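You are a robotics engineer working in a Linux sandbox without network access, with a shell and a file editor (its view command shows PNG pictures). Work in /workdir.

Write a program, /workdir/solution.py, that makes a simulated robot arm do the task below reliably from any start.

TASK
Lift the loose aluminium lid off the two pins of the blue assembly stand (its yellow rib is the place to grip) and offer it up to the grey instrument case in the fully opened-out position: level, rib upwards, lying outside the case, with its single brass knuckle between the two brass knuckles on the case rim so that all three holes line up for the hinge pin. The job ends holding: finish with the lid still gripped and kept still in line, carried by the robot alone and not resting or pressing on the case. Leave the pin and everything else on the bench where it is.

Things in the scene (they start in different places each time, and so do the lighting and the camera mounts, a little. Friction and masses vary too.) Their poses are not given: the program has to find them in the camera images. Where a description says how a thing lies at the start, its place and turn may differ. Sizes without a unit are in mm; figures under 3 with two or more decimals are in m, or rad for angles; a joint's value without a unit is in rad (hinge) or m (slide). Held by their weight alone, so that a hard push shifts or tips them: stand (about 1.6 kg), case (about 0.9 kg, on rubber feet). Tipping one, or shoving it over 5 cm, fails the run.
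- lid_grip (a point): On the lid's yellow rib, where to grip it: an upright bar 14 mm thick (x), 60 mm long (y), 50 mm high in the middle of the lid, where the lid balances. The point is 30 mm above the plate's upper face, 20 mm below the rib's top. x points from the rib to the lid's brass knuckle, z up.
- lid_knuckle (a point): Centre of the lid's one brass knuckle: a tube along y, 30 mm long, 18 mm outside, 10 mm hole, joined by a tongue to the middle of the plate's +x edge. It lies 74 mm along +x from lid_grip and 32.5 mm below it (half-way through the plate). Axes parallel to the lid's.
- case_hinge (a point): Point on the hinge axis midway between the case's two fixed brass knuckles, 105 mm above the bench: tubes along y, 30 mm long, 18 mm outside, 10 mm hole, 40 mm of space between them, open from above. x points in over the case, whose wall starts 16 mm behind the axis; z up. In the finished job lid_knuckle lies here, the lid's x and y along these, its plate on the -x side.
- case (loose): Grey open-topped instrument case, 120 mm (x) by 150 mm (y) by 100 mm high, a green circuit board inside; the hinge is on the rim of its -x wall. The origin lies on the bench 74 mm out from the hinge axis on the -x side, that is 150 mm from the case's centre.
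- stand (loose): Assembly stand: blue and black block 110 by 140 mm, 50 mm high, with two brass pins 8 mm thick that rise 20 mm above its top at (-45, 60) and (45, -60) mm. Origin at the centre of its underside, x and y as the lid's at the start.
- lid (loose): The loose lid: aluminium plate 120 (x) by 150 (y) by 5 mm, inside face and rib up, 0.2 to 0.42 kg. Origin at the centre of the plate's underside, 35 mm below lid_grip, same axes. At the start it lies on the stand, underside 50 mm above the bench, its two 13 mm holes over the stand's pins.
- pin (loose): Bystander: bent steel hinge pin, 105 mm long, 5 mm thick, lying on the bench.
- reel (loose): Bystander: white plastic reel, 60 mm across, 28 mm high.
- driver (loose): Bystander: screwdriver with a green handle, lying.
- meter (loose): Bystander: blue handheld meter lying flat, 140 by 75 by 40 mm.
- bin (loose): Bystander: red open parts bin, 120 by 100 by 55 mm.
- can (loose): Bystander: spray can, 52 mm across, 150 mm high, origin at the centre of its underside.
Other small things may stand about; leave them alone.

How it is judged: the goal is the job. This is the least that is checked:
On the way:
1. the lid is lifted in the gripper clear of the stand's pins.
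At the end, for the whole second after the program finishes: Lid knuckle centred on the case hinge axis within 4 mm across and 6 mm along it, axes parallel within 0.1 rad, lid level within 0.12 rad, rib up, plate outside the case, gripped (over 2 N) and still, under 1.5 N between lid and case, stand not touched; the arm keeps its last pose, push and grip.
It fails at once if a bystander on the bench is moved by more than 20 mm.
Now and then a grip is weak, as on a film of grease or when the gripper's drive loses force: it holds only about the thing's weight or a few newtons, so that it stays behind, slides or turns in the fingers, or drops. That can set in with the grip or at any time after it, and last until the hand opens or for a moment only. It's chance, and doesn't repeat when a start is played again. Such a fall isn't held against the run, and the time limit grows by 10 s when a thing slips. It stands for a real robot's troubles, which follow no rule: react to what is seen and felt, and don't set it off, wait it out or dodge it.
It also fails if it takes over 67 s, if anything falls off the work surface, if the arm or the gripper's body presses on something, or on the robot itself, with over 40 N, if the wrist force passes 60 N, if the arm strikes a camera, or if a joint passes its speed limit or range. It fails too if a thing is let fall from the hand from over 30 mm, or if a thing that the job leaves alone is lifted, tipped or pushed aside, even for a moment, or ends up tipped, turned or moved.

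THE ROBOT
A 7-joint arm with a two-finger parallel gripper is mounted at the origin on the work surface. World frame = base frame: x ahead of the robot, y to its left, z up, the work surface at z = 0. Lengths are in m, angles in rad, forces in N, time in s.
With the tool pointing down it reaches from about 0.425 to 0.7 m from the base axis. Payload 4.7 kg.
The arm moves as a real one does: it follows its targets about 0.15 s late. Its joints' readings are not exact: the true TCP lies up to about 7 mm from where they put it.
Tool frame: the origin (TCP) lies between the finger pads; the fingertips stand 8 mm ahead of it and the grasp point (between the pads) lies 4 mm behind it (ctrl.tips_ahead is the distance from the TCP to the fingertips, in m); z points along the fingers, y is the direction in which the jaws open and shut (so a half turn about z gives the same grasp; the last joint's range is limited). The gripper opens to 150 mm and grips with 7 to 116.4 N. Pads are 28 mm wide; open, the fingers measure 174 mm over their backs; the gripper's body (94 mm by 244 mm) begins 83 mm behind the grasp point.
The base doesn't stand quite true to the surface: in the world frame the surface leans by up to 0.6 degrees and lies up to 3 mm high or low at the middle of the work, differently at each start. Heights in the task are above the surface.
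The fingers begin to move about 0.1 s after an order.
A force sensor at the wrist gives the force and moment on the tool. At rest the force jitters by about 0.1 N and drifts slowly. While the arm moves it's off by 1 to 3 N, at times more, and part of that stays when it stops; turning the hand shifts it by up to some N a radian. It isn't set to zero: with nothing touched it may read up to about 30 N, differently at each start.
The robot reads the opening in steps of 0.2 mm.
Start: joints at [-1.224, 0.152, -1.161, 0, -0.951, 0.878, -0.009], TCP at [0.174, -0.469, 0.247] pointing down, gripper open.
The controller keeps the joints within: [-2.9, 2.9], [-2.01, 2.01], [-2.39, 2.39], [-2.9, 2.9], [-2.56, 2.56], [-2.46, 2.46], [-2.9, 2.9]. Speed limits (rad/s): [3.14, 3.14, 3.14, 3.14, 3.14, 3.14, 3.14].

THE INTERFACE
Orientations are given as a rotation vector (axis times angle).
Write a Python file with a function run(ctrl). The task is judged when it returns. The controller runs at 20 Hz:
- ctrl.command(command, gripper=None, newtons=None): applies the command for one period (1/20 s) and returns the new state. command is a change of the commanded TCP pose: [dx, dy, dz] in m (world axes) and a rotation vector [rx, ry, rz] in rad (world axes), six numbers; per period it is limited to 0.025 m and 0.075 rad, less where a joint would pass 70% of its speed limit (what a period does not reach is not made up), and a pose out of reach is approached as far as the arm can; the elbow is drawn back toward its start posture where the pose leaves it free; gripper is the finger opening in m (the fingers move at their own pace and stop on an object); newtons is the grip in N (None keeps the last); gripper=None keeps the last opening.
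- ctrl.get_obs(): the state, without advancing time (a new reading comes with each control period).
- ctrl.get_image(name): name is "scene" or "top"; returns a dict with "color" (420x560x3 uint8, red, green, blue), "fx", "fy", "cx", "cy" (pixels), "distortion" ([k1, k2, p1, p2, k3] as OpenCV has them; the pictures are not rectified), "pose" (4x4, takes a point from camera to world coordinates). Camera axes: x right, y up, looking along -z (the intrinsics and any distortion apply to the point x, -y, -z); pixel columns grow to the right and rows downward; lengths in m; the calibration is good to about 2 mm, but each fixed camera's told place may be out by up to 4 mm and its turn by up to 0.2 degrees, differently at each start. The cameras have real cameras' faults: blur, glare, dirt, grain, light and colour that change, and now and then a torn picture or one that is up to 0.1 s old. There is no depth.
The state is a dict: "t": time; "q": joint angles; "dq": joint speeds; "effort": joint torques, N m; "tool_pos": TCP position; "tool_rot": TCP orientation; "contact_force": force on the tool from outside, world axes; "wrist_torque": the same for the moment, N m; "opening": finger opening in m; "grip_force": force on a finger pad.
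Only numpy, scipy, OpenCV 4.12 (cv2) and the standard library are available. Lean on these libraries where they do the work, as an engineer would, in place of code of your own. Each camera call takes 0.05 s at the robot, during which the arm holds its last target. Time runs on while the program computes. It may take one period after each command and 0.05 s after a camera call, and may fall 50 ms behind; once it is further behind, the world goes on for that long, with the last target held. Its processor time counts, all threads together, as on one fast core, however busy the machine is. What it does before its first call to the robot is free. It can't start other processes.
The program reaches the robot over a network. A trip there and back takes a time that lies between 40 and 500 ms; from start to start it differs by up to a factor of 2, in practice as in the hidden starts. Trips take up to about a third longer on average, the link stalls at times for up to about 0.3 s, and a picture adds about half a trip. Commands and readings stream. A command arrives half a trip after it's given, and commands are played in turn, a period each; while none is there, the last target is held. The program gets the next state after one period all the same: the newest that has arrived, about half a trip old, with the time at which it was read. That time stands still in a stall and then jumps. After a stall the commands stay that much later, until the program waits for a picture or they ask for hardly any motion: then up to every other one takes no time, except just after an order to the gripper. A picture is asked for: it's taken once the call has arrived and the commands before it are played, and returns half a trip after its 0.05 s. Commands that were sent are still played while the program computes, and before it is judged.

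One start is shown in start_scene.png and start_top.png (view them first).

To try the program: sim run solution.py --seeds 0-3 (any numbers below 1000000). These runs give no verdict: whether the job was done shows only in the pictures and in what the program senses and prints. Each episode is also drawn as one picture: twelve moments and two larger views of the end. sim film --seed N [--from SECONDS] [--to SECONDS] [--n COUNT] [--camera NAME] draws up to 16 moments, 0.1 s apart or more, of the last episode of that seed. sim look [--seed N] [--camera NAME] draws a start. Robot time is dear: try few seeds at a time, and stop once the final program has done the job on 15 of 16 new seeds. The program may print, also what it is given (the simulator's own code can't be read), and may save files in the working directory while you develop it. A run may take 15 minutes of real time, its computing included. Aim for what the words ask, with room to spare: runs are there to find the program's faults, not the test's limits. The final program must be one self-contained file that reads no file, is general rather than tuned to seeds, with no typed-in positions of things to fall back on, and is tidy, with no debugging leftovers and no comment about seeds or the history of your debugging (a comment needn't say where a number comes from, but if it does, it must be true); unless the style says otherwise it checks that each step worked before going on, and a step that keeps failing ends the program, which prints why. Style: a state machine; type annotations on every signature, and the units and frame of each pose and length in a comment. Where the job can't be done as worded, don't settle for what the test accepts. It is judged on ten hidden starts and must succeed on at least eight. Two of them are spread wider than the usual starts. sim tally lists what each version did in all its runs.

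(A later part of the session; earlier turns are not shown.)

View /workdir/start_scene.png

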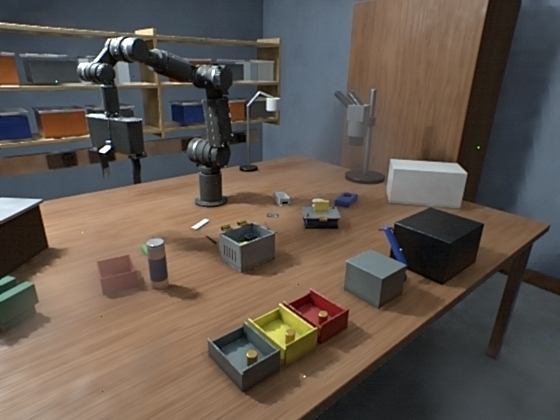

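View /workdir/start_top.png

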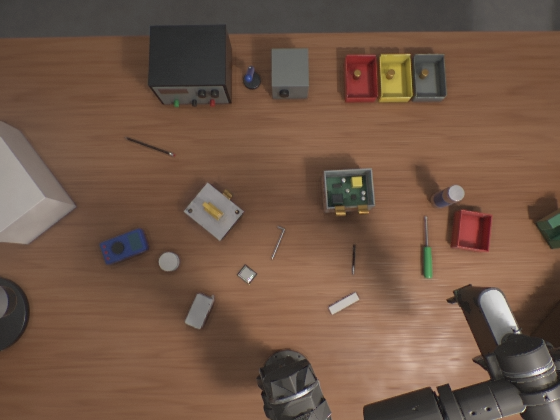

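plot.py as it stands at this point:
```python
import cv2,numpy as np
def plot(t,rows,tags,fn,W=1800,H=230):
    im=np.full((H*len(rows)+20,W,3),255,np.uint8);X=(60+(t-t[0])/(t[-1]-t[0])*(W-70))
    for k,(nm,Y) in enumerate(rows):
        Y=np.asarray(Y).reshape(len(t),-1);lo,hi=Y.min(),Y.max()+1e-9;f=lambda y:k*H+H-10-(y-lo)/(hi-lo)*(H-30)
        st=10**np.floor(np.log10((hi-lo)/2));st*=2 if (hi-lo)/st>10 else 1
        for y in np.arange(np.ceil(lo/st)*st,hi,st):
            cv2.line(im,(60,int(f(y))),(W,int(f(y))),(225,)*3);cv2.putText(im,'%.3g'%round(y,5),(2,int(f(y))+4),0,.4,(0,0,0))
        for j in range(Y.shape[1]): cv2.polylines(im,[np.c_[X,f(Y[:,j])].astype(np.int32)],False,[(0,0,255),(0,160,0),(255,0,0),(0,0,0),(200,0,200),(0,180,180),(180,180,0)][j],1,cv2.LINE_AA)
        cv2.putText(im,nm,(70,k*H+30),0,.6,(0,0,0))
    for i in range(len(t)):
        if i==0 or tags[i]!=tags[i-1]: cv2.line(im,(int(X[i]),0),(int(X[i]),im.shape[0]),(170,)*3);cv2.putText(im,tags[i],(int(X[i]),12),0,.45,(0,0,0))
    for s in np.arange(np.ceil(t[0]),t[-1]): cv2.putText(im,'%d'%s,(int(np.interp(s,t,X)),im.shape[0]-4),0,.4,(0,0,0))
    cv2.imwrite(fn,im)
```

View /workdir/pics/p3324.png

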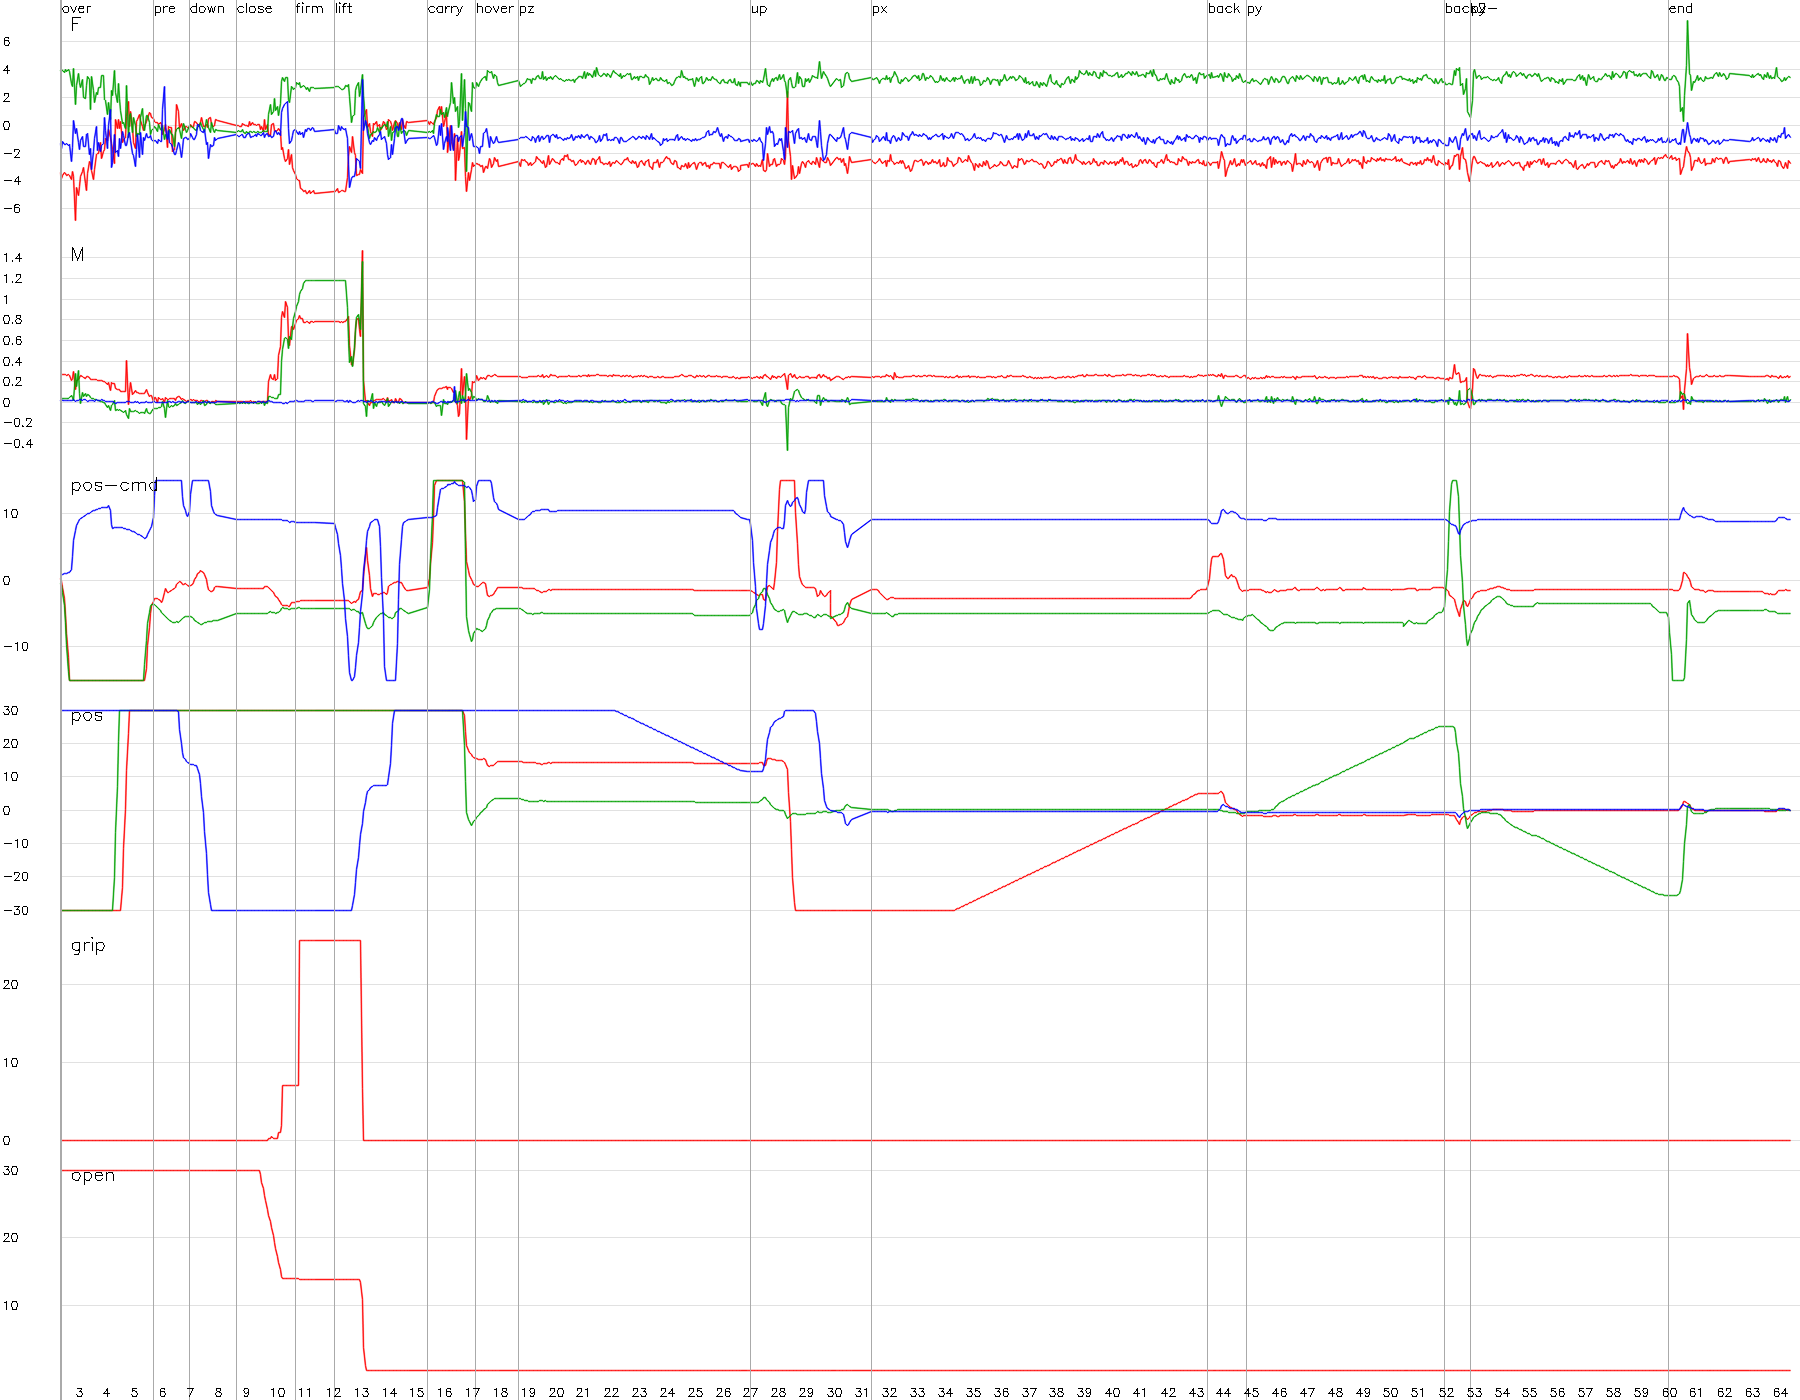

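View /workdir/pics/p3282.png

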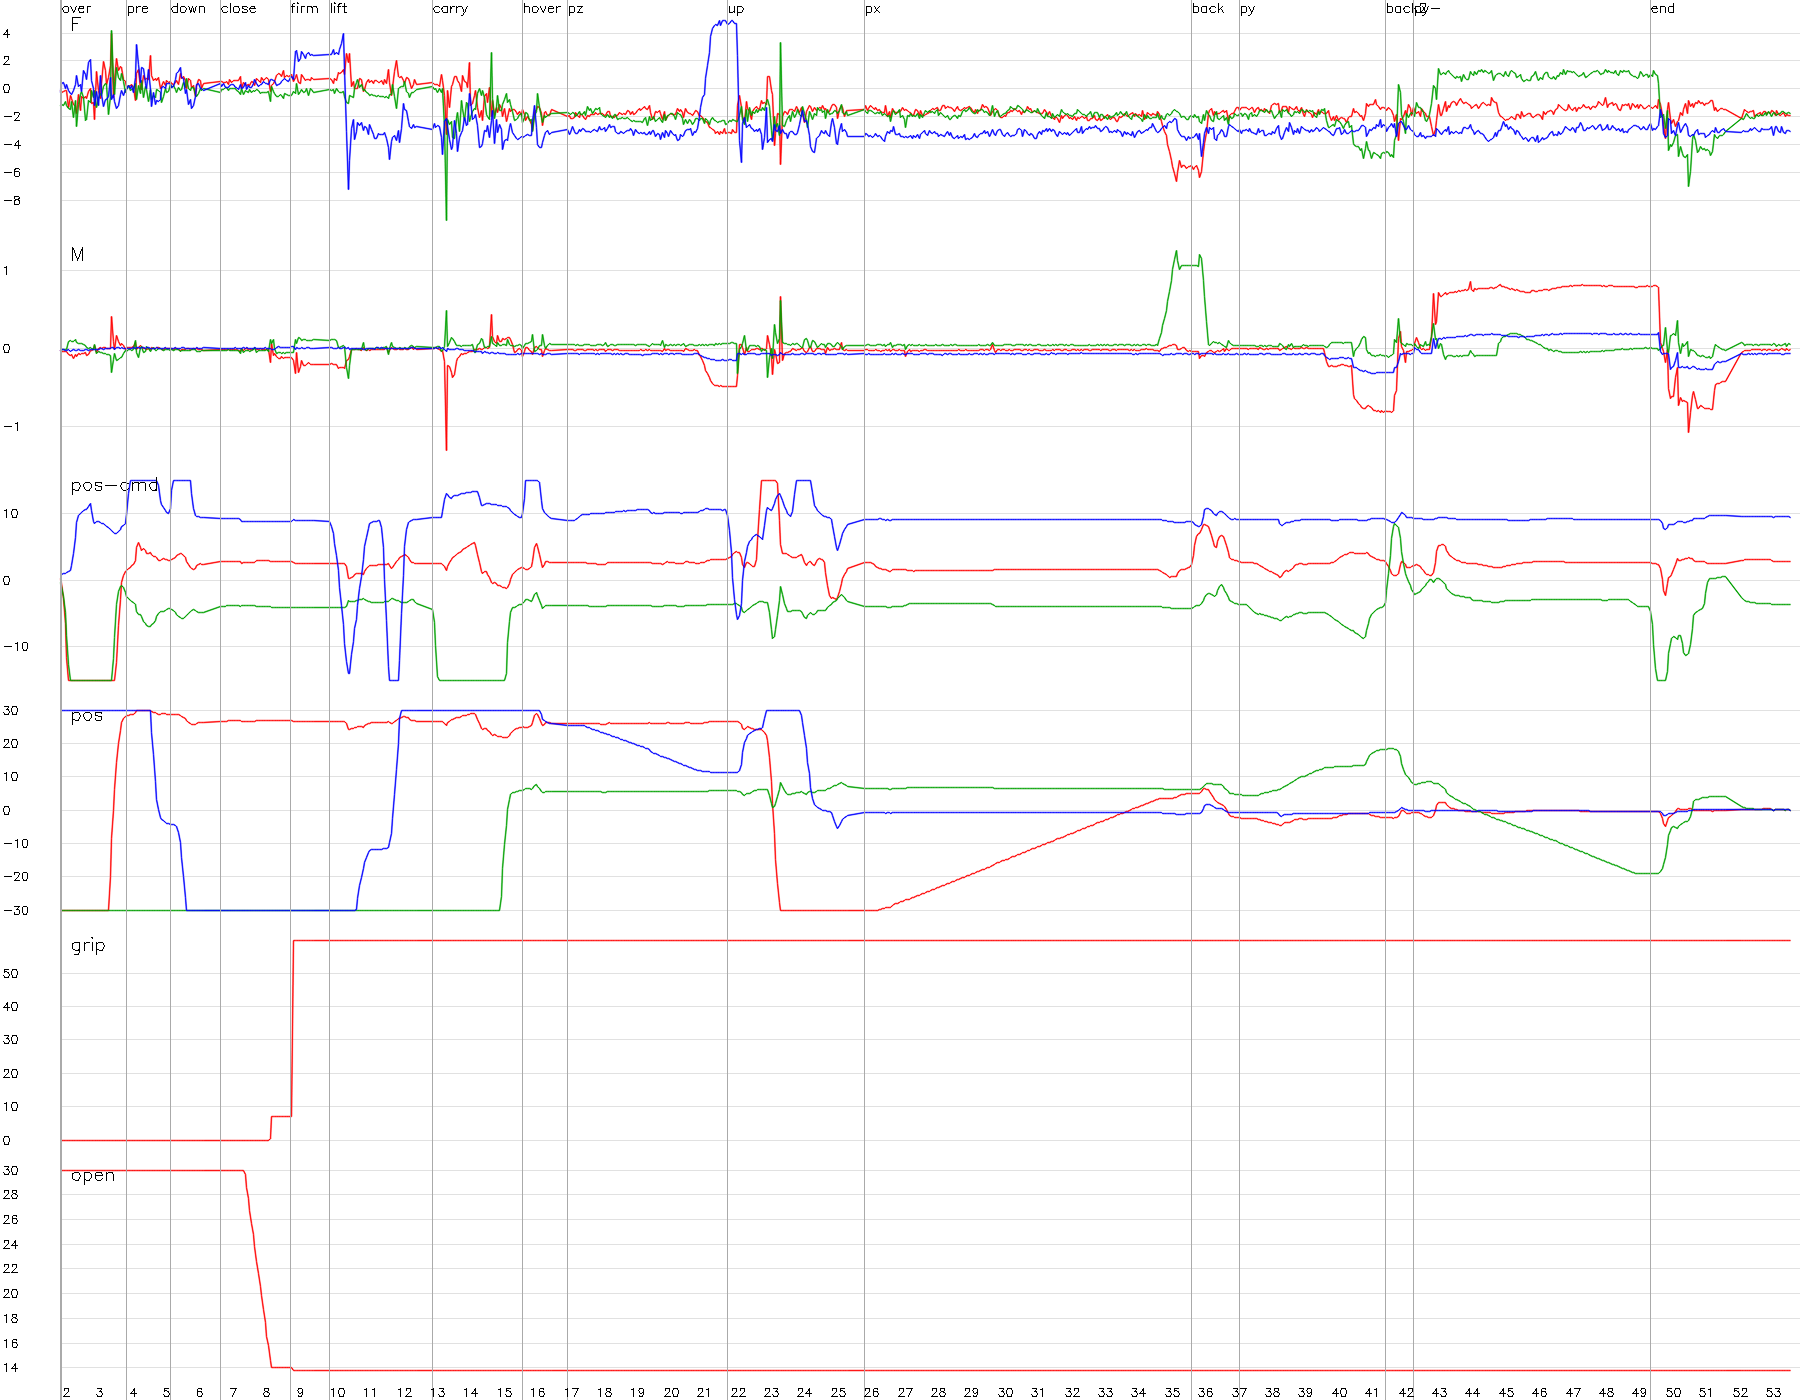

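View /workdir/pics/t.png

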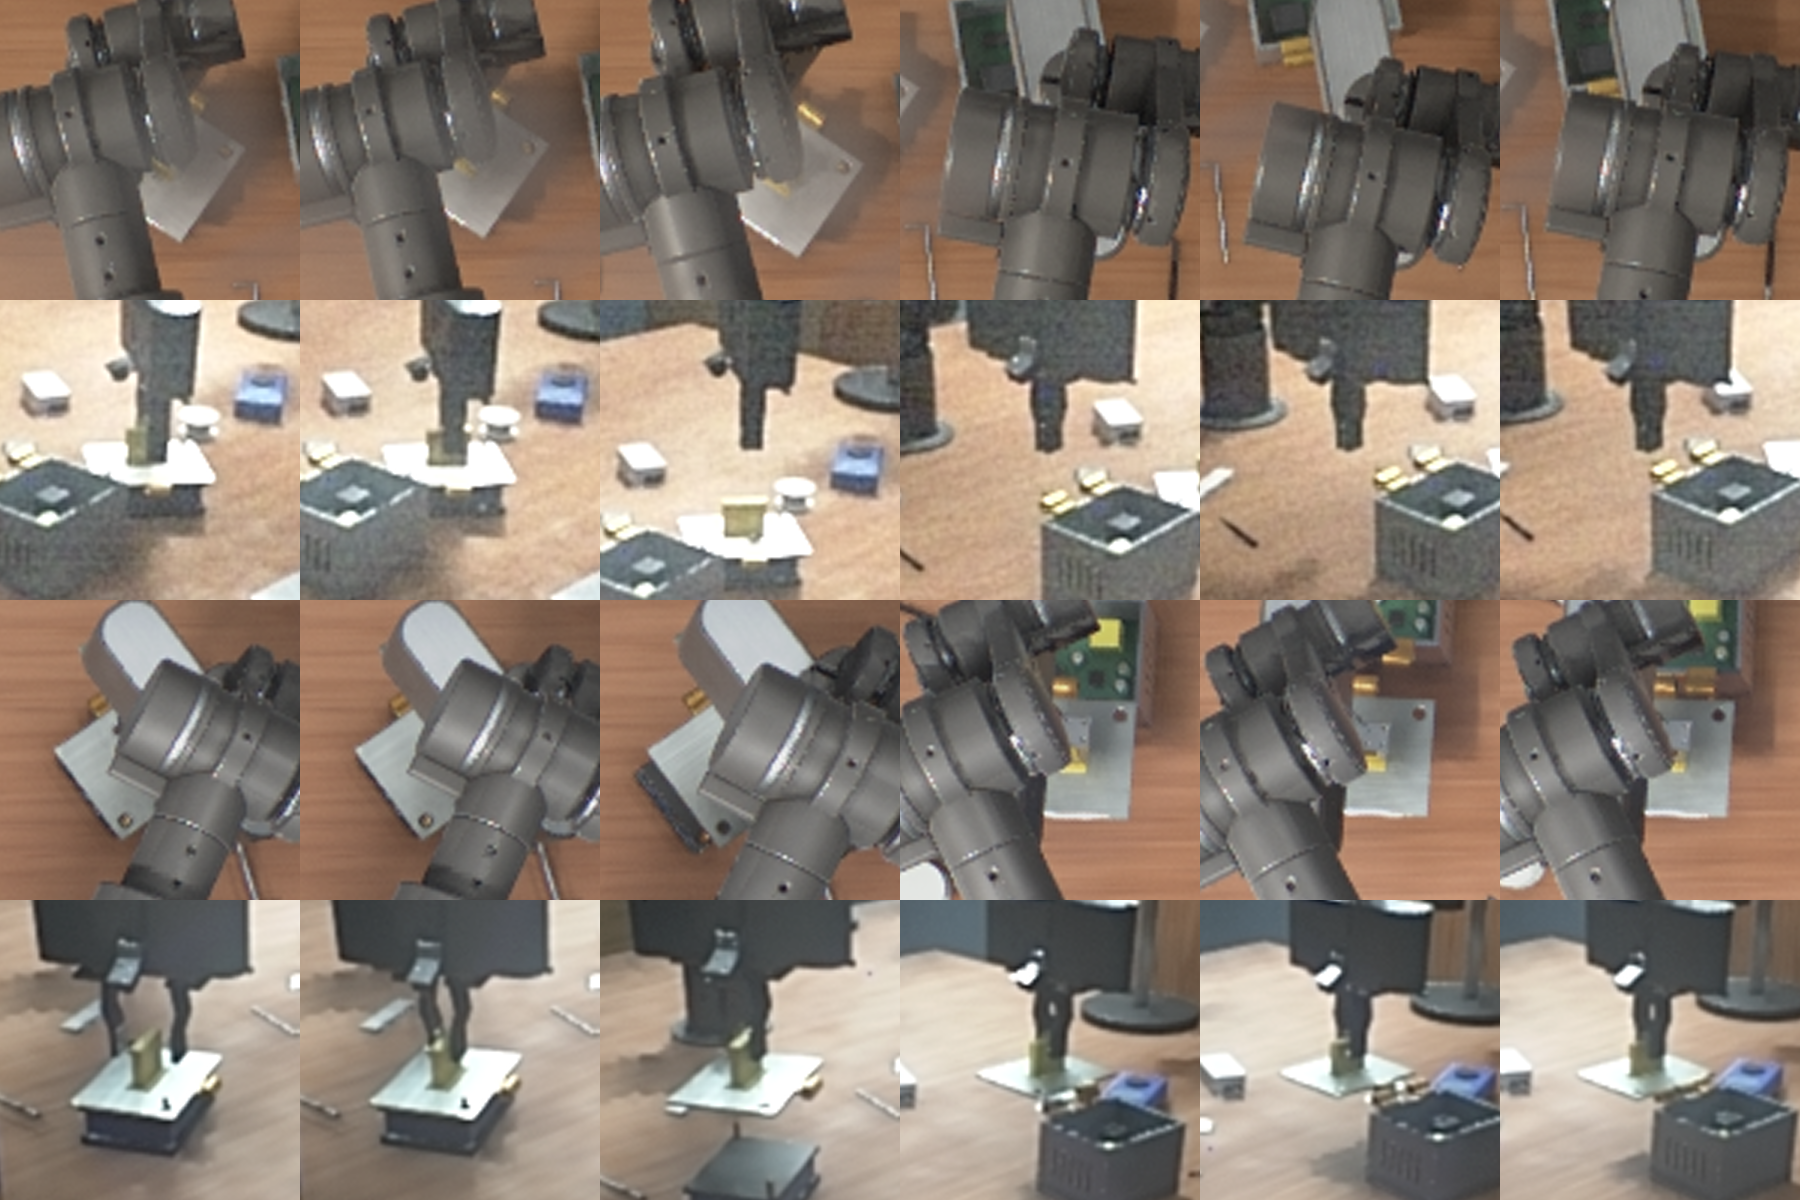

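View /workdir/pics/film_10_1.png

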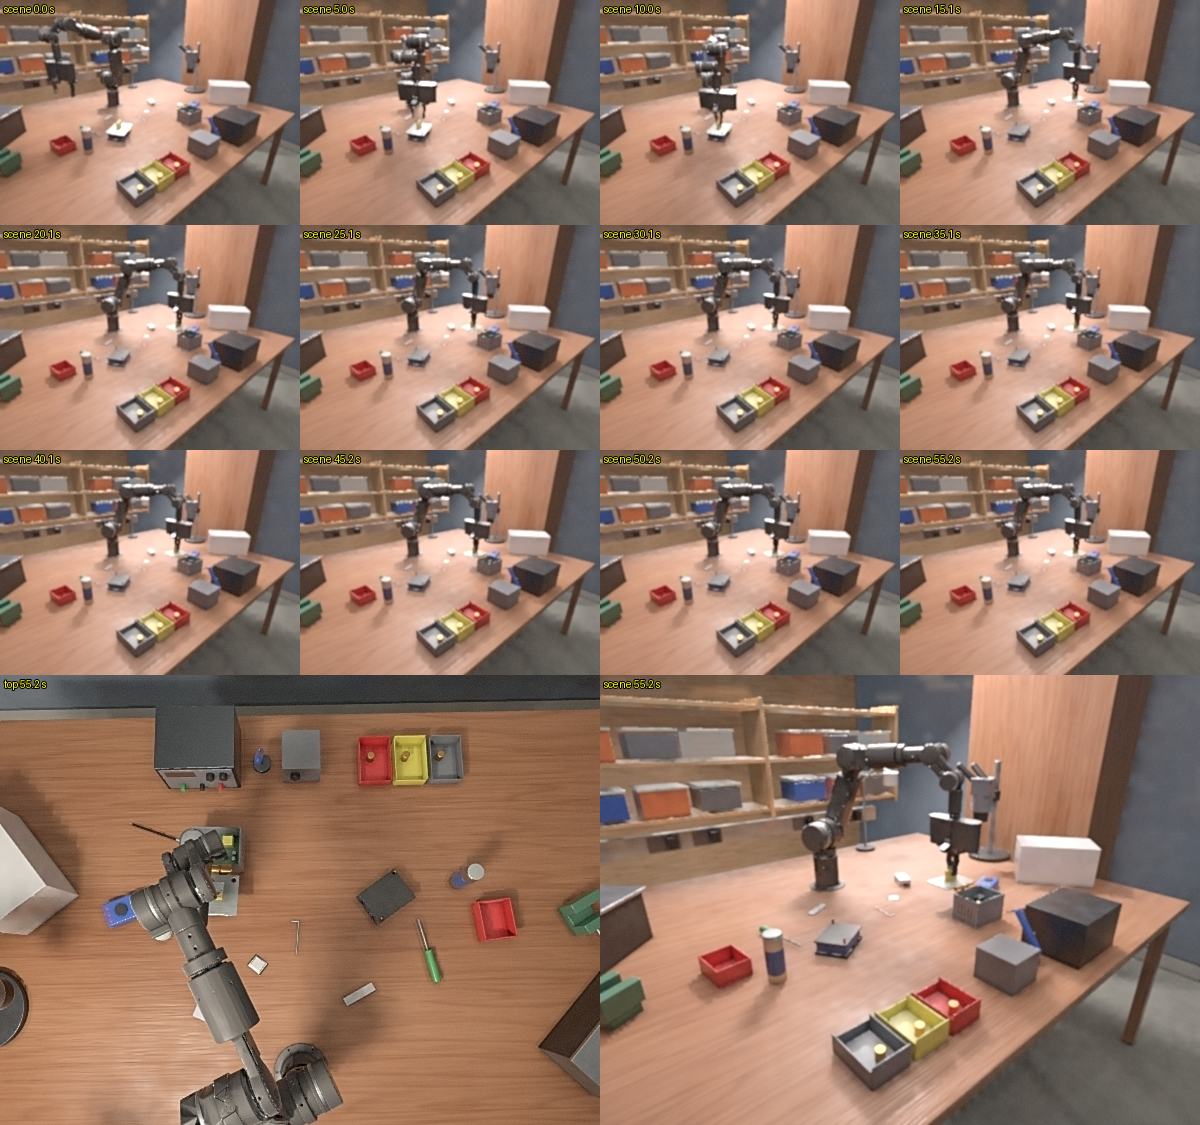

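```bash
cd /workdir; cat > solution.py <<'E'
"""Lift the lid off its stand and hold it, opened out, in line with the case's hinge.

The top camera finds the lid and the case. Camera and arm together are out by more than the
hinge allows, so the held lid then feels for the case's knuckles in z, x and y. The scene camera
checks that the lid has not turned or slid in the fingers.

Units: m, rad, s, N, N m; px in pictures. Frames:
  world  the robot's base, z up. Anything not marked otherwise is in this frame.
  lid    origin at lid_grip, x towards the knuckle, z up along the rib.
  hinge  origin at case_hinge, x in over the case, y along the hinge axis, z up.
  tool   origin at the TCP, z along the fingers, y along the jaws' travel.
"""
from __future__ import annotations

import itertools
from collections import Counter
from enum import Enum, auto
from typing import Any, Callable, NamedTuple, Sequence

import cv2
import numpy as np
from scipy.ndimage import map_coordinates
from scipy.optimize import differential_evolution, least_squares
from scipy.spatial.transform import Rotation

Array = np.ndarray
X, Y, Z = np.eye(3)

# The parts.
KNUCKLE = np.array([0.074, 0.0, -0.0325])  # m, lid frame
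KNUCKLE_RADIUS = 0.009  # m
PLATE_THICKNESS = 0.005  # m
RIB_THICKNESS = 0.014  # m
GRIP_ON_STAND = 0.085  # m, lid_grip above the bench with the lid on the stand
GRIP_ON_BENCH = 0.0415  # m, lid_grip above the bench when a level lid's knuckle meets it
HINGE_HEIGHT = 0.105  # m above the bench
CASE_CENTRE = 0.076  # m along hinge x
EDGE_PLAY = 0.005  # m along hinge x from the plate's edge to the case's knuckles, when in line
SIDE_PLAY = 0.005  # m along hinge y on each side of the lid's knuckle, when in line

# The robot.
PERIOD = 0.05  # s
TRAVEL_HEIGHT = 0.21  # m, world z of the TCP at which a held lid clears the spray can
APPROACH_OPENING = 0.05  # m
GRIP_FORCE = 70.0  # N
LIGHT_GRIP, FULL_GRIP = 7.0, 116.0  # N
WRIST_LEVER = 0.27  # m from the wrist sensor down to the held lid's plate, as measured by touch
TOUCH_SPEED = 0.0035  # m/s
SIDE_TOUCH, DOWN_TOUCH = 0.4, 1.2  # N, forces that count as a touch
MAX_VISITS = 5  # of any one state


class Failure(Exception):
    """The job cannot go on."""


class LidLost(Exception):
    """The fingers have shut on nothing."""


class WeakGrip(Exception):
    """The lid is still between the fingers, but not firmly."""


class Pose(NamedTuple):
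    """A frame's origin (m) and orientation, both in its parent frame."""

    pos: Array
    rot: Rotation

    def apply(self, points: Array) -> Array:
        """Take points (..., 3), m, from this frame to the parent frame."""
        return np.asarray(points) @ self.rot.as_matrix().T + self.pos

    def moved(self, shift: Sequence[float], turn: Sequence[float] = (0, 0, 0)) -> Pose:
        """This frame after a shift (m) and a turn (rotation vector, rad) in its own axes."""
        return Pose(self.apply(shift), self.rot * Rotation.from_rotvec(turn))


def yawed(angle: float) -> Rotation:
    """A turn about z, rad."""
    return Rotation.from_rotvec(angle * Z)


def grid(xs: Sequence[float], ys: Sequence[float], zs: Sequence[float]) -> Array:
    """All points (n, 3) that have one of the given x, y and z each."""
    return np.array(list(itertools.product(xs, ys, zs)))


# ---------------------------------------------------------------------------------- vision

PLATE_BOX = grid((-0.06, 0.06), (-0.075, 0.075), (-0.035, -0.03))  # m, lid frame
CASE_BOX = grid((0.016, 0.136), (-0.075, 0.075), (-0.101, -0.005))  # m, hinge frame
CELL = 0.004  # m, side of a cell in plan views of the bench
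PLAN = np.dstack(np.mgrid[0.15:0.95:CELL, -0.68:0.68:CELL])  # m, world x and y of each cell
RED_LESS_BLUE = np.array([[1.0], [0.0], [-1.0]])  # tells wood from grey, in light or shadow
ANY_COLOUR = np.eye(3) + RED_LESS_BLUE @ RED_LESS_BLUE.T


class View:
    """The undistorted median of a few pictures from one camera."""

    def __init__(self, shots: Sequence[dict[str, Any]]) -> None:
        shot = shots[0]
        matrix = np.array([[shot["fx"], 0, shot["cx"]], [0, shot["fy"], shot["cy"]], [0, 0, 1]])
        median = np.median([s["color"] for s in shots], axis=0).astype(np.float32)
        maps = cv2.initUndistortRectifyMap(matrix, np.asarray(shot["distortion"]), None, matrix,
                                           median.shape[1::-1], cv2.CV_32FC1)
        self.rgb = cv2.remap(median, *maps, cv2.INTER_CUBIC,
                             borderMode=cv2.BORDER_REPLICATE).clip(0, 255)
        pose = np.asarray(shot["pose"])
        self.eye = pose[:3, 3]  # m, world
        self.projection = matrix @ (pose[:3, :3] * [1, -1, -1]).T

    def project(self, points: Array) -> Array:
        """Pixels (..., 2) of world points (..., 3), m."""
        rays = (points - self.eye) @ self.projection.T
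        return rays[..., :2] / rays[..., 2:]

    def sample(self, pixels: Array) -> Array:
        """Colours (..., 3) at pixels (..., 2)."""
        table = pixels.reshape(-1, pixels.shape[-2], 2).astype(np.float32)
        colours = cv2.remap(self.rgb, table, None, cv2.INTER_LINEAR,
                            borderMode=cv2.BORDER_REPLICATE)
        return colours.reshape(*pixels.shape[:-1], 3)

    def plan(self, height: float) -> Array:
        """The picture laid out over PLAN at the given world z, m."""
        points = np.dstack([PLAN, np.full(PLAN.shape[:2], height)])
        return cv2.GaussianBlur(self.sample(self.project(points)), (0, 0), 0.5)


def chroma(rgb: Array) -> tuple[Array, Array]:
    """log(red / green) and log(green / blue), which hardly depend on brightness."""
    logs = np.log(rgb + 8)
    return logs[..., 0] - logs[..., 1], logs[..., 1] - logs[..., 2]


def yellowness(rgb: Array) -> Array:
    """About 0.6 on yellow paint and brass, about 0 on wood and grey things."""
    red_green, green_blue = chroma(rgb)
    return green_blue - np.abs(red_green)


def colour_classes(plan: Array) -> Array:
    """How grey (0 to 1), yellow (0 to 2) and green (0 to 1) each cell of a plan view is."""
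    red_green, green_blue = chroma(plan)
    warmth, yellow = red_green + green_blue, yellowness(plan)
    return np.dstack([
        np.clip(1.6 - 2 * np.abs(warmth) / np.median(warmth), 0, 1),
        np.clip(8 * (yellow - np.median(yellow) - 0.1), 0, 2) * (red_green > -0.1),
        np.clip(-red_green / 0.15, 0, 1) * np.clip(green_blue / 0.1, 0, 1),
    ]).astype(np.float32)


def patch(x: Array, y: Array, x_from: float, x_to: float, half_width: float) -> Array:
    """Which of the points x, y lie in a rectangle astride the x axis; all in m."""
    return (x > x_from) & (x < x_to) & (np.abs(y) < half_width)


def lid_pattern(x: Array, y: Array) -> Array:
    """The lid's colour classes from above; x and y in m, lid frame."""
    yellow = patch(x, y, -0.012, 0.012, 0.032) | patch(x, y, 0.06, 0.083, 0.015)
    return np.dstack([patch(x, y, -0.06, 0.06, 0.075) & ~yellow, 2 * yellow, np.zeros_like(x)])


def case_pattern(x: Array, y: Array) -> Array:
    """The case's colour classes from above; x and y in m from its centre, hinge axes."""
    brass = patch(x, np.abs(y) - 0.035, -0.085, -0.056, 0.015)
    board = patch(x, y, -0.055, 0.04, 0.06)
    return np.dstack([patch(x, y, -0.06, 0.06, 0.075) & ~brass, 2 * brass, 0.6 * board])


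def match_pattern(top: View, pattern: Callable[[Array, Array], Array],
                  height: float) -> tuple[Pose, float]:
    """Rough world pose of a level pattern at world z = height (m), and its correlation."""
    classes = colour_classes(top.plan(height))
    half = 24  # cells
    x, y = np.mgrid[-half:half + 1, -half:half + 1] * CELL
    found = []
    for yaw in np.linspace(-np.pi, np.pi, 48, endpoint=False):
        cos, sin = np.cos(yaw), np.sin(yaw)
        template = pattern(cos * x + sin * y, cos * y - sin * x).astype(np.float32)
        scores = cv2.matchTemplate(classes, template, cv2.TM_CCOEFF_NORMED)
        _, score, _, (column, row) = cv2.minMaxLoc(scores)
        found.append((score, yaw, row + half, column + half))
    score, yaw, row, column = max(found)
    return Pose(np.append(PLAN[row, column], height), yawed(yaw)), score


def outline_strips(view: View, pose: Pose, box: Array) -> Array:
    """A box's silhouette cut in strips of five points, a pixel apart: (n, 5, 3), m, own frame."""
    pixels = view.project(pose.apply(box))
    ring = cv2.convexHull(pixels.astype(np.float32), returnPoints=False).ravel()
    strips = []
    for a, b in zip(ring, np.roll(ring, -1)):
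        count = int(np.linalg.norm(pixels[a] - pixels[b]) / 5)
        shares = np.linspace(0, 1, 5 * count + 4)[2:-2].reshape(count, 5, 1)
        strips.append(box[a] + shares * (box[b] - box[a]))
    return np.concatenate(strips)


def fit_outline(view: View, pose: Pose, box: Array, colours: Array) -> tuple[Pose, float]:
    """Refine x, y and yaw of a level box's world pose; also gives the share of outline seen."""
    def nudged(change: Array) -> Pose:
        return pose.moved((change[0], change[1], 0), change[2] * Z)

    def misses(change: Array) -> Array:
        return ((view.project(nudged(change).apply(strips[:, 2])) - edges) * normals).sum(axis=1)

    for reach in (5, 3, 2, 2):  # px searched on each side of the outline
        strips = outline_strips(view, pose, box)
        pixels = view.project(pose.apply(strips))
        normals = (pixels[:, -1] - pixels[:, 0])[:, ::-1] * [1, -1]
        normals /= np.linalg.norm(normals, axis=1, keepdims=True)
        across = np.arange(-reach - 1, reach + 1.01, 0.1)  # px
        lines = pixels[:, :, None] + across[:, None] * normals[:, None, None]
        profiles = view.sample(lines).mean(axis=1) @ colours
        contrast = np.linalg.norm(profiles[:, 20:] - profiles[:, :-20], axis=2)
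        edges = pixels[:, 2] + across[contrast.argmax(axis=1) + 10, None] * normals
        fit = least_squares(misses, np.zeros(3), loss="cauchy", f_scale=reach / 6, x_scale="jac")
        pose = nudged(fit.x)
    return pose, float(np.mean(np.abs(fit.fun) < 0.7))


def find_case(top: View) -> Pose | None:
    """World pose of the hinge frame, if the case is seen."""
    centre, score = match_pattern(top, case_pattern, HINGE_HEIGHT)
    hinge, seen = fit_outline(top, centre.moved(-CASE_CENTRE * X), CASE_BOX, RED_LESS_BLUE)
    return hinge if score > 0.4 and seen > 0.35 else None


def knuckle_forward(top: View, lid: Pose) -> Pose:
    """The lid's world pose or its half turn, whichever has brass where the knuckle belongs."""
    spots = KNUCKLE + grid((-0.008, -0.004, 0, 0.004), (-0.01, -0.005, 0, 0.005, 0.01), (0,))
    spots = np.stack([spots, spots + 0.033 * Y, spots - 0.033 * Y])  # m, lid frame

    def brass(pose: Pose) -> float:
        on, left, right = yellowness(top.sample(top.project(pose.apply(spots)))).mean(axis=1)
        return on - (left + right) / 2

    return max(lid, lid.moved(np.zeros(3), np.pi * Z), key=brass)


def find_lid_on_stand(top: View) -> Pose | None:
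    """World pose of the lid as it lies level on the stand, if it is seen."""
    plate, score = match_pattern(top, lid_pattern, GRIP_ON_STAND + KNUCKLE[2])
    lid, seen = fit_outline(top, plate.moved(-KNUCKLE[2] * Z), PLATE_BOX, ANY_COLOUR)
    return knuckle_forward(top, lid) if score > 0.45 and seen > 0.6 else None


# ----------------------------------------------------------------------------------- motion

WRIST_CENTRED = Rotation.from_rotvec(np.pi * Y)  # tool in world: straight ahead, last joint at 0


def to_polar(tool: Pose) -> Array:
    """A world tool pose as radius (m), bearing (rad), height (m) and the wrist's turn (rad).

    The turn is a rotation vector whose z is close to minus the last joint's angle, so a straight
    line in these numbers goes round the base and never through that joint's stops.
    """
    x, y, z = tool.pos
    bearing = np.arctan2(y, x)
    turn = yawed(-bearing) * tool.rot * WRIST_CENTRED.inv()
    return np.r_[np.hypot(x, y), bearing, z, turn.as_rotvec()]


def from_polar(polar: Array) -> Pose:
    """The inverse of to_polar."""
    bearing = yawed(polar[1])
    return Pose(bearing.apply([polar[0], 0, polar[2]]),
                bearing * Rotation.from_rotvec(polar[3:]) * WRIST_CENTRED)


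class Arm:
    """Smooth and guarded moves, with the grip watched in every period."""

    def __init__(self, ctrl: Any) -> None:
        self.ctrl = ctrl
        self.obs = ctrl.get_obs()
        self.target = self.reading()  # commanded world pose of the tool
        self.fresh = True  # whether the last period brought a new reading
        self.holding = False  # whether the lid should be between the fingers
        self.least_grip = 0.0  # N, pad force under which the grip counts as weak

    def reading(self) -> Pose:
        """World pose of the tool according to the joints."""
        return Pose(np.array(self.obs["tool_pos"]), Rotation.from_rotvec(self.obs["tool_rot"]))

    def look(self, camera: str, count: int = 3) -> View:
        """Take a few pictures."""
        return View([self.ctrl.get_image(camera) for _ in range(count)])

    def step(self, target: Pose | None = None, opening: float | None = None,
             newtons: float | None = None) -> None:
        """One period towards a world tool pose, with an optional finger opening (m) and grip."""
        target = target or self.target
        change = np.r_[target.pos - self.target.pos,
                       (target.rot * self.target.rot.inv()).as_rotvec()]
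        obs = self.ctrl.command(change, gripper=opening, newtons=newtons)
        self.fresh, self.obs, self.target = obs["t"] > self.obs["t"], obs, target
        if self.holding and obs["opening"] < RIB_THICKNESS - 0.004:
            raise LidLost
        if self.holding and obs["grip_force"] < self.least_grip:
            raise WeakGrip

    def force(self) -> Array:
        """Force low down on the upright tool: N, world axes, with the sensor's offset.

        The level part comes from the wrist's moment, which is much the quieter signal.
        """
        level = np.cross(Z, self.obs["wrist_torque"]) / WRIST_LEVER
        return level + self.obs["contact_force"][2] * Z

    def rest(self, seconds: float) -> Array:
        """Hold the target; gives the median of force() over that time."""
        forces = []
        for _ in range(round(seconds / PERIOD)):
            self.step()
            forces.append(self.force())
        return np.median(forces, axis=0)

    def glide(self, goal: Pose, speed: float = 0.35, acceleration: float = 0.6) -> None:
        """Minimum-jerk move to a world tool pose, within the given m/s and m/s^2."""
        start, end = to_polar(self.target), to_polar(goal)
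        distance = np.linalg.norm(goal.pos - self.target.pos)
        angle = np.linalg.norm(end[3:] - start[3:] + (end[1] - start[1]) * Z)
        wrist = np.linalg.norm(end[3:] - start[3:])
        seconds = max(1.9 * distance / speed, np.sqrt(5.8 * distance / acceleration),
                      1.4 * angle, 1.1 * wrist, np.sqrt(2 * angle), PERIOD)
        for s in np.linspace(0, 1, int(np.ceil(seconds / PERIOD)) + 1)[1:]:
            self.step(from_polar(start + (end - start) * s**3 * (10 - 15 * s + 6 * s**2)))

    def settle(self, tolerance: float) -> bool:
        """Wait for the TCP to stay within a tolerance (m) of its target; False if it doesn't."""
        close = 0
        for _ in range(round(2.0 / PERIOD)):
            self.step()
            error = np.linalg.norm(self.reading().pos - self.target.pos)
            close = close + self.fresh if error < tolerance else 0
            if close >= 3:
                return True
        return False

    def move(self, goal: Pose, speed: float = 0.35, acceleration: float = 0.6,
             tolerance: float = 0.002) -> None:
        """Glide to a world tool pose and see that the arm gets there, to a tolerance in m."""
        for _ in range(3):
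            self.glide(goal, speed, acceleration)
            if self.settle(tolerance):
                return
            self.target = self.reading()
        raise Failure(f"the arm does not reach {goal.pos.round(3)}")

    def at(self, pos: Array) -> Pose:
        """The tool's present orientation at another world position, m."""
        return Pose(pos, self.target.rot)

    def touch(self, direction: Array, distance: float, threshold: float,
              speed: float = TOUCH_SPEED) -> Array | None:
        """Creep along a world direction, up to a distance (m), until a force (N) resists.

        Gives the TCP's world position (m) at the touch, or None if the way was free. The arm
        stops at the first sign of force, and in a stall of the link; only a force that lasts
        counts.
        """
        zero = self.rest(0.25)
        felt = []
        while distance > -0.4 * speed:  # the readings trail the commands by up to about 0.4 s
            if not self.fresh:
                self.step()
            elif (zero - self.force()) @ direction > threshold * (0.7 if felt else 1.0):
                felt.append(self.reading().pos)
                if len(felt) == 4:
                    return felt[0]
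                self.step()
            else:
                felt = []
                self.step(self.at(self.target.pos + direction * speed * PERIOD * (distance > 0)))
                distance -= speed * PERIOD
        return None


# ---------------------------------------------------------------------------- state machine

class State(Enum):
    """Each state is carried out by the method of Job with the same name."""

    SURVEY = auto()
    REACH = auto()
    GRIP = auto()
    LIFT = auto()
    CARRY = auto()
    FEEL_HEIGHT = auto()
    FEEL_DEPTH = auto()
    FEEL_SIDES = auto()
    HOLD = auto()
    DONE = auto()


def raised(tool: Pose) -> Pose:
    """A world tool pose brought to travel height."""
    return Pose(np.append(tool.pos[:2], TRAVEL_HEIGHT), tool.rot)


class Job:
    def __init__(self, ctrl: Any) -> None:
        self.arm = Arm(ctrl)

    def run(self) -> None:
        state, visits = State.SURVEY, Counter()
        while state is not State.DONE:
            visits[state] += 1
            if visits[state] > MAX_VISITS:
                raise Failure(f"{state.name} was tried {MAX_VISITS} times")
            print(f"{self.arm.obs['t']:5.1f} s  {state.name}")
            try:
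                state = getattr(self, state.name.lower())()
            except (LidLost, WeakGrip) as e:
                print(repr(e)); self.arm.holding=False; self.arm.rest(.5); self.arm.step(newtons=116); self.arm.rest(1); self.arm.look('scene'); return

    def survey(self) -> State:
        arm = self.arm
        arm.step(opening=APPROACH_OPENING)
        top = arm.look("top")
        self.scene = arm.look("scene")
        self.lid, self.hinge = find_lid_on_stand(top), find_case(top)
        arm.rest(0.2)
        arm.target = arm.reading(); print(arm.target.pos)
        return State.REACH

    def reach(self) -> State:
        arm = self.arm
        self.goal = self.hinge.moved(-KNUCKLE)
        def wrist_turn(grasp: Rotation) -> float:
            return max(abs(to_polar(Pose(p.pos, p.rot * grasp))[5]) for p in (self.lid, self.goal))
        self.grasp = min((yawed(a) * WRIST_CENTRED for a in (-np.pi / 2, np.pi / 2)), key=wrist_turn)
        tool = Pose(self.lid.apply(-0.004 * Z), self.lid.rot * self.grasp)
        arm.glide(raised(tool), speed=0.55, acceleration=1.0)
        arm.move(tool)
        return State.GRIP

    def grip(self) -> State:
        arm = self.arm
        across = self.lid.rot.apply(X)
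        zero = arm.rest(0.25)
        felt = []
        for opening in np.arange(0.042, 0.006, -0.0008):
            arm.step(opening=opening, newtons=LIGHT_GRIP)
            push = (arm.force() - zero) @ across
            felt = felt + [arm.obs["opening"]] if abs(push) > SIDE_TOUCH else []
            if len(felt) == 2:
                arm.step(opening=felt[0])
                shift = np.sign(push) * across * (felt[0] - RIB_THICKNESS) / 2
                print('shift', shift @ across)
                arm.move(arm.at(arm.target.pos + shift), acceleration=0.15)
                self.goal = Pose(self.goal.pos + shift, self.goal.rot)
                break
        arm.step(opening=0.0)
        arm.rest(0.4)
        arm.step(newtons=GRIP_FORCE)
        arm.rest(0.6)
        arm.holding, arm.least_grip = True, 0.8 * GRIP_FORCE
        self.goal = self.goal.moved(-0.004 * Z)
        return State.LIFT

    def lift(self) -> State:
        arm = self.arm
        arm.glide(raised(arm.target), acceleration=0.3)
        return State.CARRY

    def near(self, x, y, z) -> Pose:
        return Pose(self.goal.apply((x, y, z)), self.goal.rot * self.grasp)

    def offset(self, p):
        return self.goal.rot.inv().apply(p - self.goal.pos)

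    def carry(self) -> State:
        arm = self.arm
        arm.glide(raised(self.near(0.03, 0, 0)), speed=0.4)
        arm.move(self.near(0.03, 0, 0.024), acceleration=0.2)
        arm.look('scene')
        return State.FEEL_HEIGHT

    def feel_height(self) -> State:
        arm = self.arm
        p = arm.touch(-Z, 0.03, DOWN_TOUCH)
        d = self.offset(p)[2] - KNUCKLE_RADIUS - PLATE_THICKNESS / 2
        print('dz', d)
        self.goal = self.goal.moved(d * Z)
        arm.glide(self.near(0.03, 0, 0.02), acceleration=0.3)
        return State.FEEL_DEPTH

    def feel_depth(self) -> State:
        arm = self.arm
        arm.move(self.near(-0.008, 0, 0.02), acceleration=0.15)
        p = arm.touch(-Z, 0.02, DOWN_TOUCH, speed=0.01)
        if p is not None:
            print('blocked', self.offset(p)); arm.glide(self.near(-0.008, 0, 0.02)); arm.look('scene'); return State.DONE
        arm.settle(0.002)
        p = arm.touch(self.goal.rot.apply(X), 0.03, SIDE_TOUCH)
        d = self.offset(p)[0] - EDGE_PLAY
        print('dx', d)
        self.goal = self.goal.moved(d * X)
        return State.FEEL_SIDES

    def feel_sides(self) -> State:
        arm = self.arm
        ys = []
        for s in (1, -1):
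            arm.move(self.near(0, 0, 0), acceleration=0.08)
            p = arm.touch(self.goal.rot.apply(s * Y), 0.014, SIDE_TOUCH)
            d = self.offset(p)[1] - s * SIDE_PLAY
            print('dy', d)
            self.goal = self.goal.moved(d * Y * (1 if s > 0 else .5))
        return State.HOLD

    def hold(self) -> State:
        arm = self.arm
        arm.move(self.near(0, 0, 0), acceleration=0.08)
        arm.look('scene'); arm.look('top'); arm.rest(1)
        print(self.offset(arm.reading().pos))
        return State.DONE


def run(ctrl: Any) -> None:
    cv2.setNumThreads(1)
    try:
        Job(ctrl).run()
    except Failure as failure:
        print(f"Stopped: {failure}")
E
cat > tail.py <<'E'

# ---- development harness
import pickle as _pk, builtins as _b
_run=run
class _P:
    def __init__(s,c): s.c=c;s.log=[];s.ims=[];s.tag='';s.cmd=np.zeros(3);s.tips_ahead=c.tips_ahead;s.n=0;s.fired=False
    def get_obs(s): return s.c.get_obs()
    def get_image(s,n):
        im=s.c.get_image(n);s.ims.append((s.tag,n,s.c.get_obs(),im));return im
    def command(s,c,gripper=None,newtons=None):
        s.n+=1
        o=_inject(s,c,gripper,newtons);s.cmd=s.cmd+c[:3];s.log.append(dict(o,cmd=s.cmd,tag=s.tag));return o
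def _inject(s,c,g,n): return s.c.command(c,gripper=g,newtons=n)
def run(ctrl):
    p=_P(ctrl);J=[]
    def pr(*a):
        _b.print(*a)
        if ' s  ' in str(a[0]): p.tag=a[0].split()[2];p.n=0
    globals()['print']=pr
    i0=Job.__init__
    def i1(s,c): i0(s,c);J.append(s)
    Job.__init__=i1
    try: _run(p)
    finally:
        d={k:(v.pos,v.rot.as_rotvec()) for k,v in vars(J[0]).items() if isinstance(v,Pose)}
        fn='data/r_%d.pkl'%int(p.ims[0][3]['pose'][0][3]*1e7);_b.print('LOG',fn)
        _pk.dump((p.log,p.ims,d),open(fn,'wb'))
E
cat > go.sh <<'E'
#!/bin/bash
# go.sh seeds [extra harness file]
cat solution.py tail.py $2 > dev.py
sim run dev.py --seeds $1 | tee last.txt | grep -v LOG
awk -v x="${2%.py}" '/^seed [0-9]+:/{s=$2+0} /LOG/{system("mv " $2 " data/run" s x ".pkl")}' last.txt
E
cat > pl.py <<'E'
from plot import *
from scipy.spatial.transform import Rotation
import pickle,sys
log,ims,d=pickle.load(open(f'data/run{sys.argv[1]}.pkl','rb'))
off=log[4]['tool_pos']-log[4]['cmd']
if len(sys.argv)>2: log=[o for o in log if float(sys.argv[2])<o['t']<float(sys.argv[3])]
A=lambda k:np.array([o[k] for o in log]);R=Rotation.from_rotvec(d['goal'][1]).as_matrix()
plot(A('t'),[('F',(A('contact_force')-A('contact_force')[-1])@R),('M/lever',np.cross([0,0,1],A('wrist_torque')-A('wrist_torque')[-1])@R/.27),('pos-cmd',np.clip((A('tool_pos')-A('cmd')-off)@R*1e3,-8,8)),('pos',np.clip((A('tool_pos')-d['goal'][0])@R*1e3,-35,35)),('grip/open',np.c_[A('grip_force'),np.clip(A('opening')*1e3,0,60)])],A('tag'),f'pics/p{sys.argv[1]}.png')
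E
chmod +x go.sh; ./go.sh 2-5; python3 pl.py 2; python3 pl.py 3
```

```text
seed 2: ran (48.26 s, 0.87 s of it while the program computed)
  peaks (forces smoothed over 0.04 s; joint_speed as a share of its limit): {'wrist_N': 5.81, 'joint_speed': 0.27}
  printed:
      0.0 s  SURVEY
    [ 0.17609969 -0.46348359  0.23826644]
      2.7 s  REACH
     10.1 s  GRIP
    shift -0.007833
     13.6 s  LIFT
     15.2 s  CARRY
     18.8 s  FEEL_HEIGHT
    dz -0.0030433976723094765
     25.4 s  FEEL_DEPTH
    dx 0.0031993972572109284
     35.3 s  FEEL_SIDES
    dy 0.0010649925348180933
    dy -0.0007219138942932916
     42.8 s  HOLD
    [ 1.45125181e-04 -2.30618641e-04  4.10520076e-05]
seed 3: ran (42.22 s, 0.87 s of it while the program computed)
  peaks (forces smoothed over 0.04 s; joint_speed as a share of its limit): {'wrist_N': 6.29, 'joint_speed': 0.36}
  printed:
      0.0 s  SURVEY
    [ 0.17721866 -0.46334656  0.23828241]
      2.4 s  REACH
      8.2 s  GRIP
     11.8 s  LIFT
     13.4 s  CARRY
     17.1 s  FEEL_HEIGHT
    dz 0.0015521822517971903
     22.2 s  FEEL_DEPTH
    dx -0.0034692574017917014
     30.3 s  FEEL_SIDES
    dy -0.0020833777332191594
    dy -0.0007179235920708798
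     37.3 s  HOLD
    [-0.00019957  0.0002669   0.00013534]
seed 4: ran (45.36 s, 0.88 s of it while the program computed)
  peaks (forces smoothed over 0.04 s; joint_speed as a share of its limit): {'wrist_N': 12.34, 'joint_speed': 0.34}
  printed:
      0.0 s  SURVEY
    [ 0.1720612  -0.46514191  0.23830468]
      2.6 s  REACH
      9.6 s  GRIP
    shift -0.0022819999999999997
     13.3 s  LIFT
     14.9 s  CARRY
     18.1 s  FEEL_HEIGHT
    dz 0.001309375804441831
     23.3 s  FEEL_DEPTH
    dx 0.004239053553733459
     33.3 s  FEEL_SIDES
    dy 0.0014214462042161282
    dy -0.0007008489891993713
     40.4 s  HOLD
    [-2.24022764e-04 -5.35572671e-04 -1.42885772e-05]
seed 5: ran (45.23 s, 0.89 s of it while the program computed)
  peaks (forces smoothed over 0.04 s; joint_speed as a share of its limit): {'wrist_N': 6.51, 'joint_speed': 0.33}
  printed:
      0.0 s  SURVEY
    [ 0.17542489 -0.463066    0.23824896]
      2.7 s  REACH
     10.6 s  GRIP
     14.2 s  LIFT
     15.8 s  CARRY
     19.8 s  FEEL_HEIGHT
    dz 0.0035954038207456217
     24.4 s  FEEL_DEPTH
    dx -0.002151947733037461
     32.6 s  FEEL_SIDES
    dy 0.00043978039228757555
    dy -0.0012184319439884931
     40.0 s  HOLD
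    [-4.00007005e-04 -2.41204516e-04  2.61468273e-05]
seed 2 drawn, picture: /workdir/pics/film_14_2.png
seed 3 drawn, picture: /workdir/pics/film_14_3.png
seed 4 drawn, picture: /workdir/pics/film_14_4.png
seed 5 drawn, picture: /workdir/pics/film_14_5.png
4 run
```

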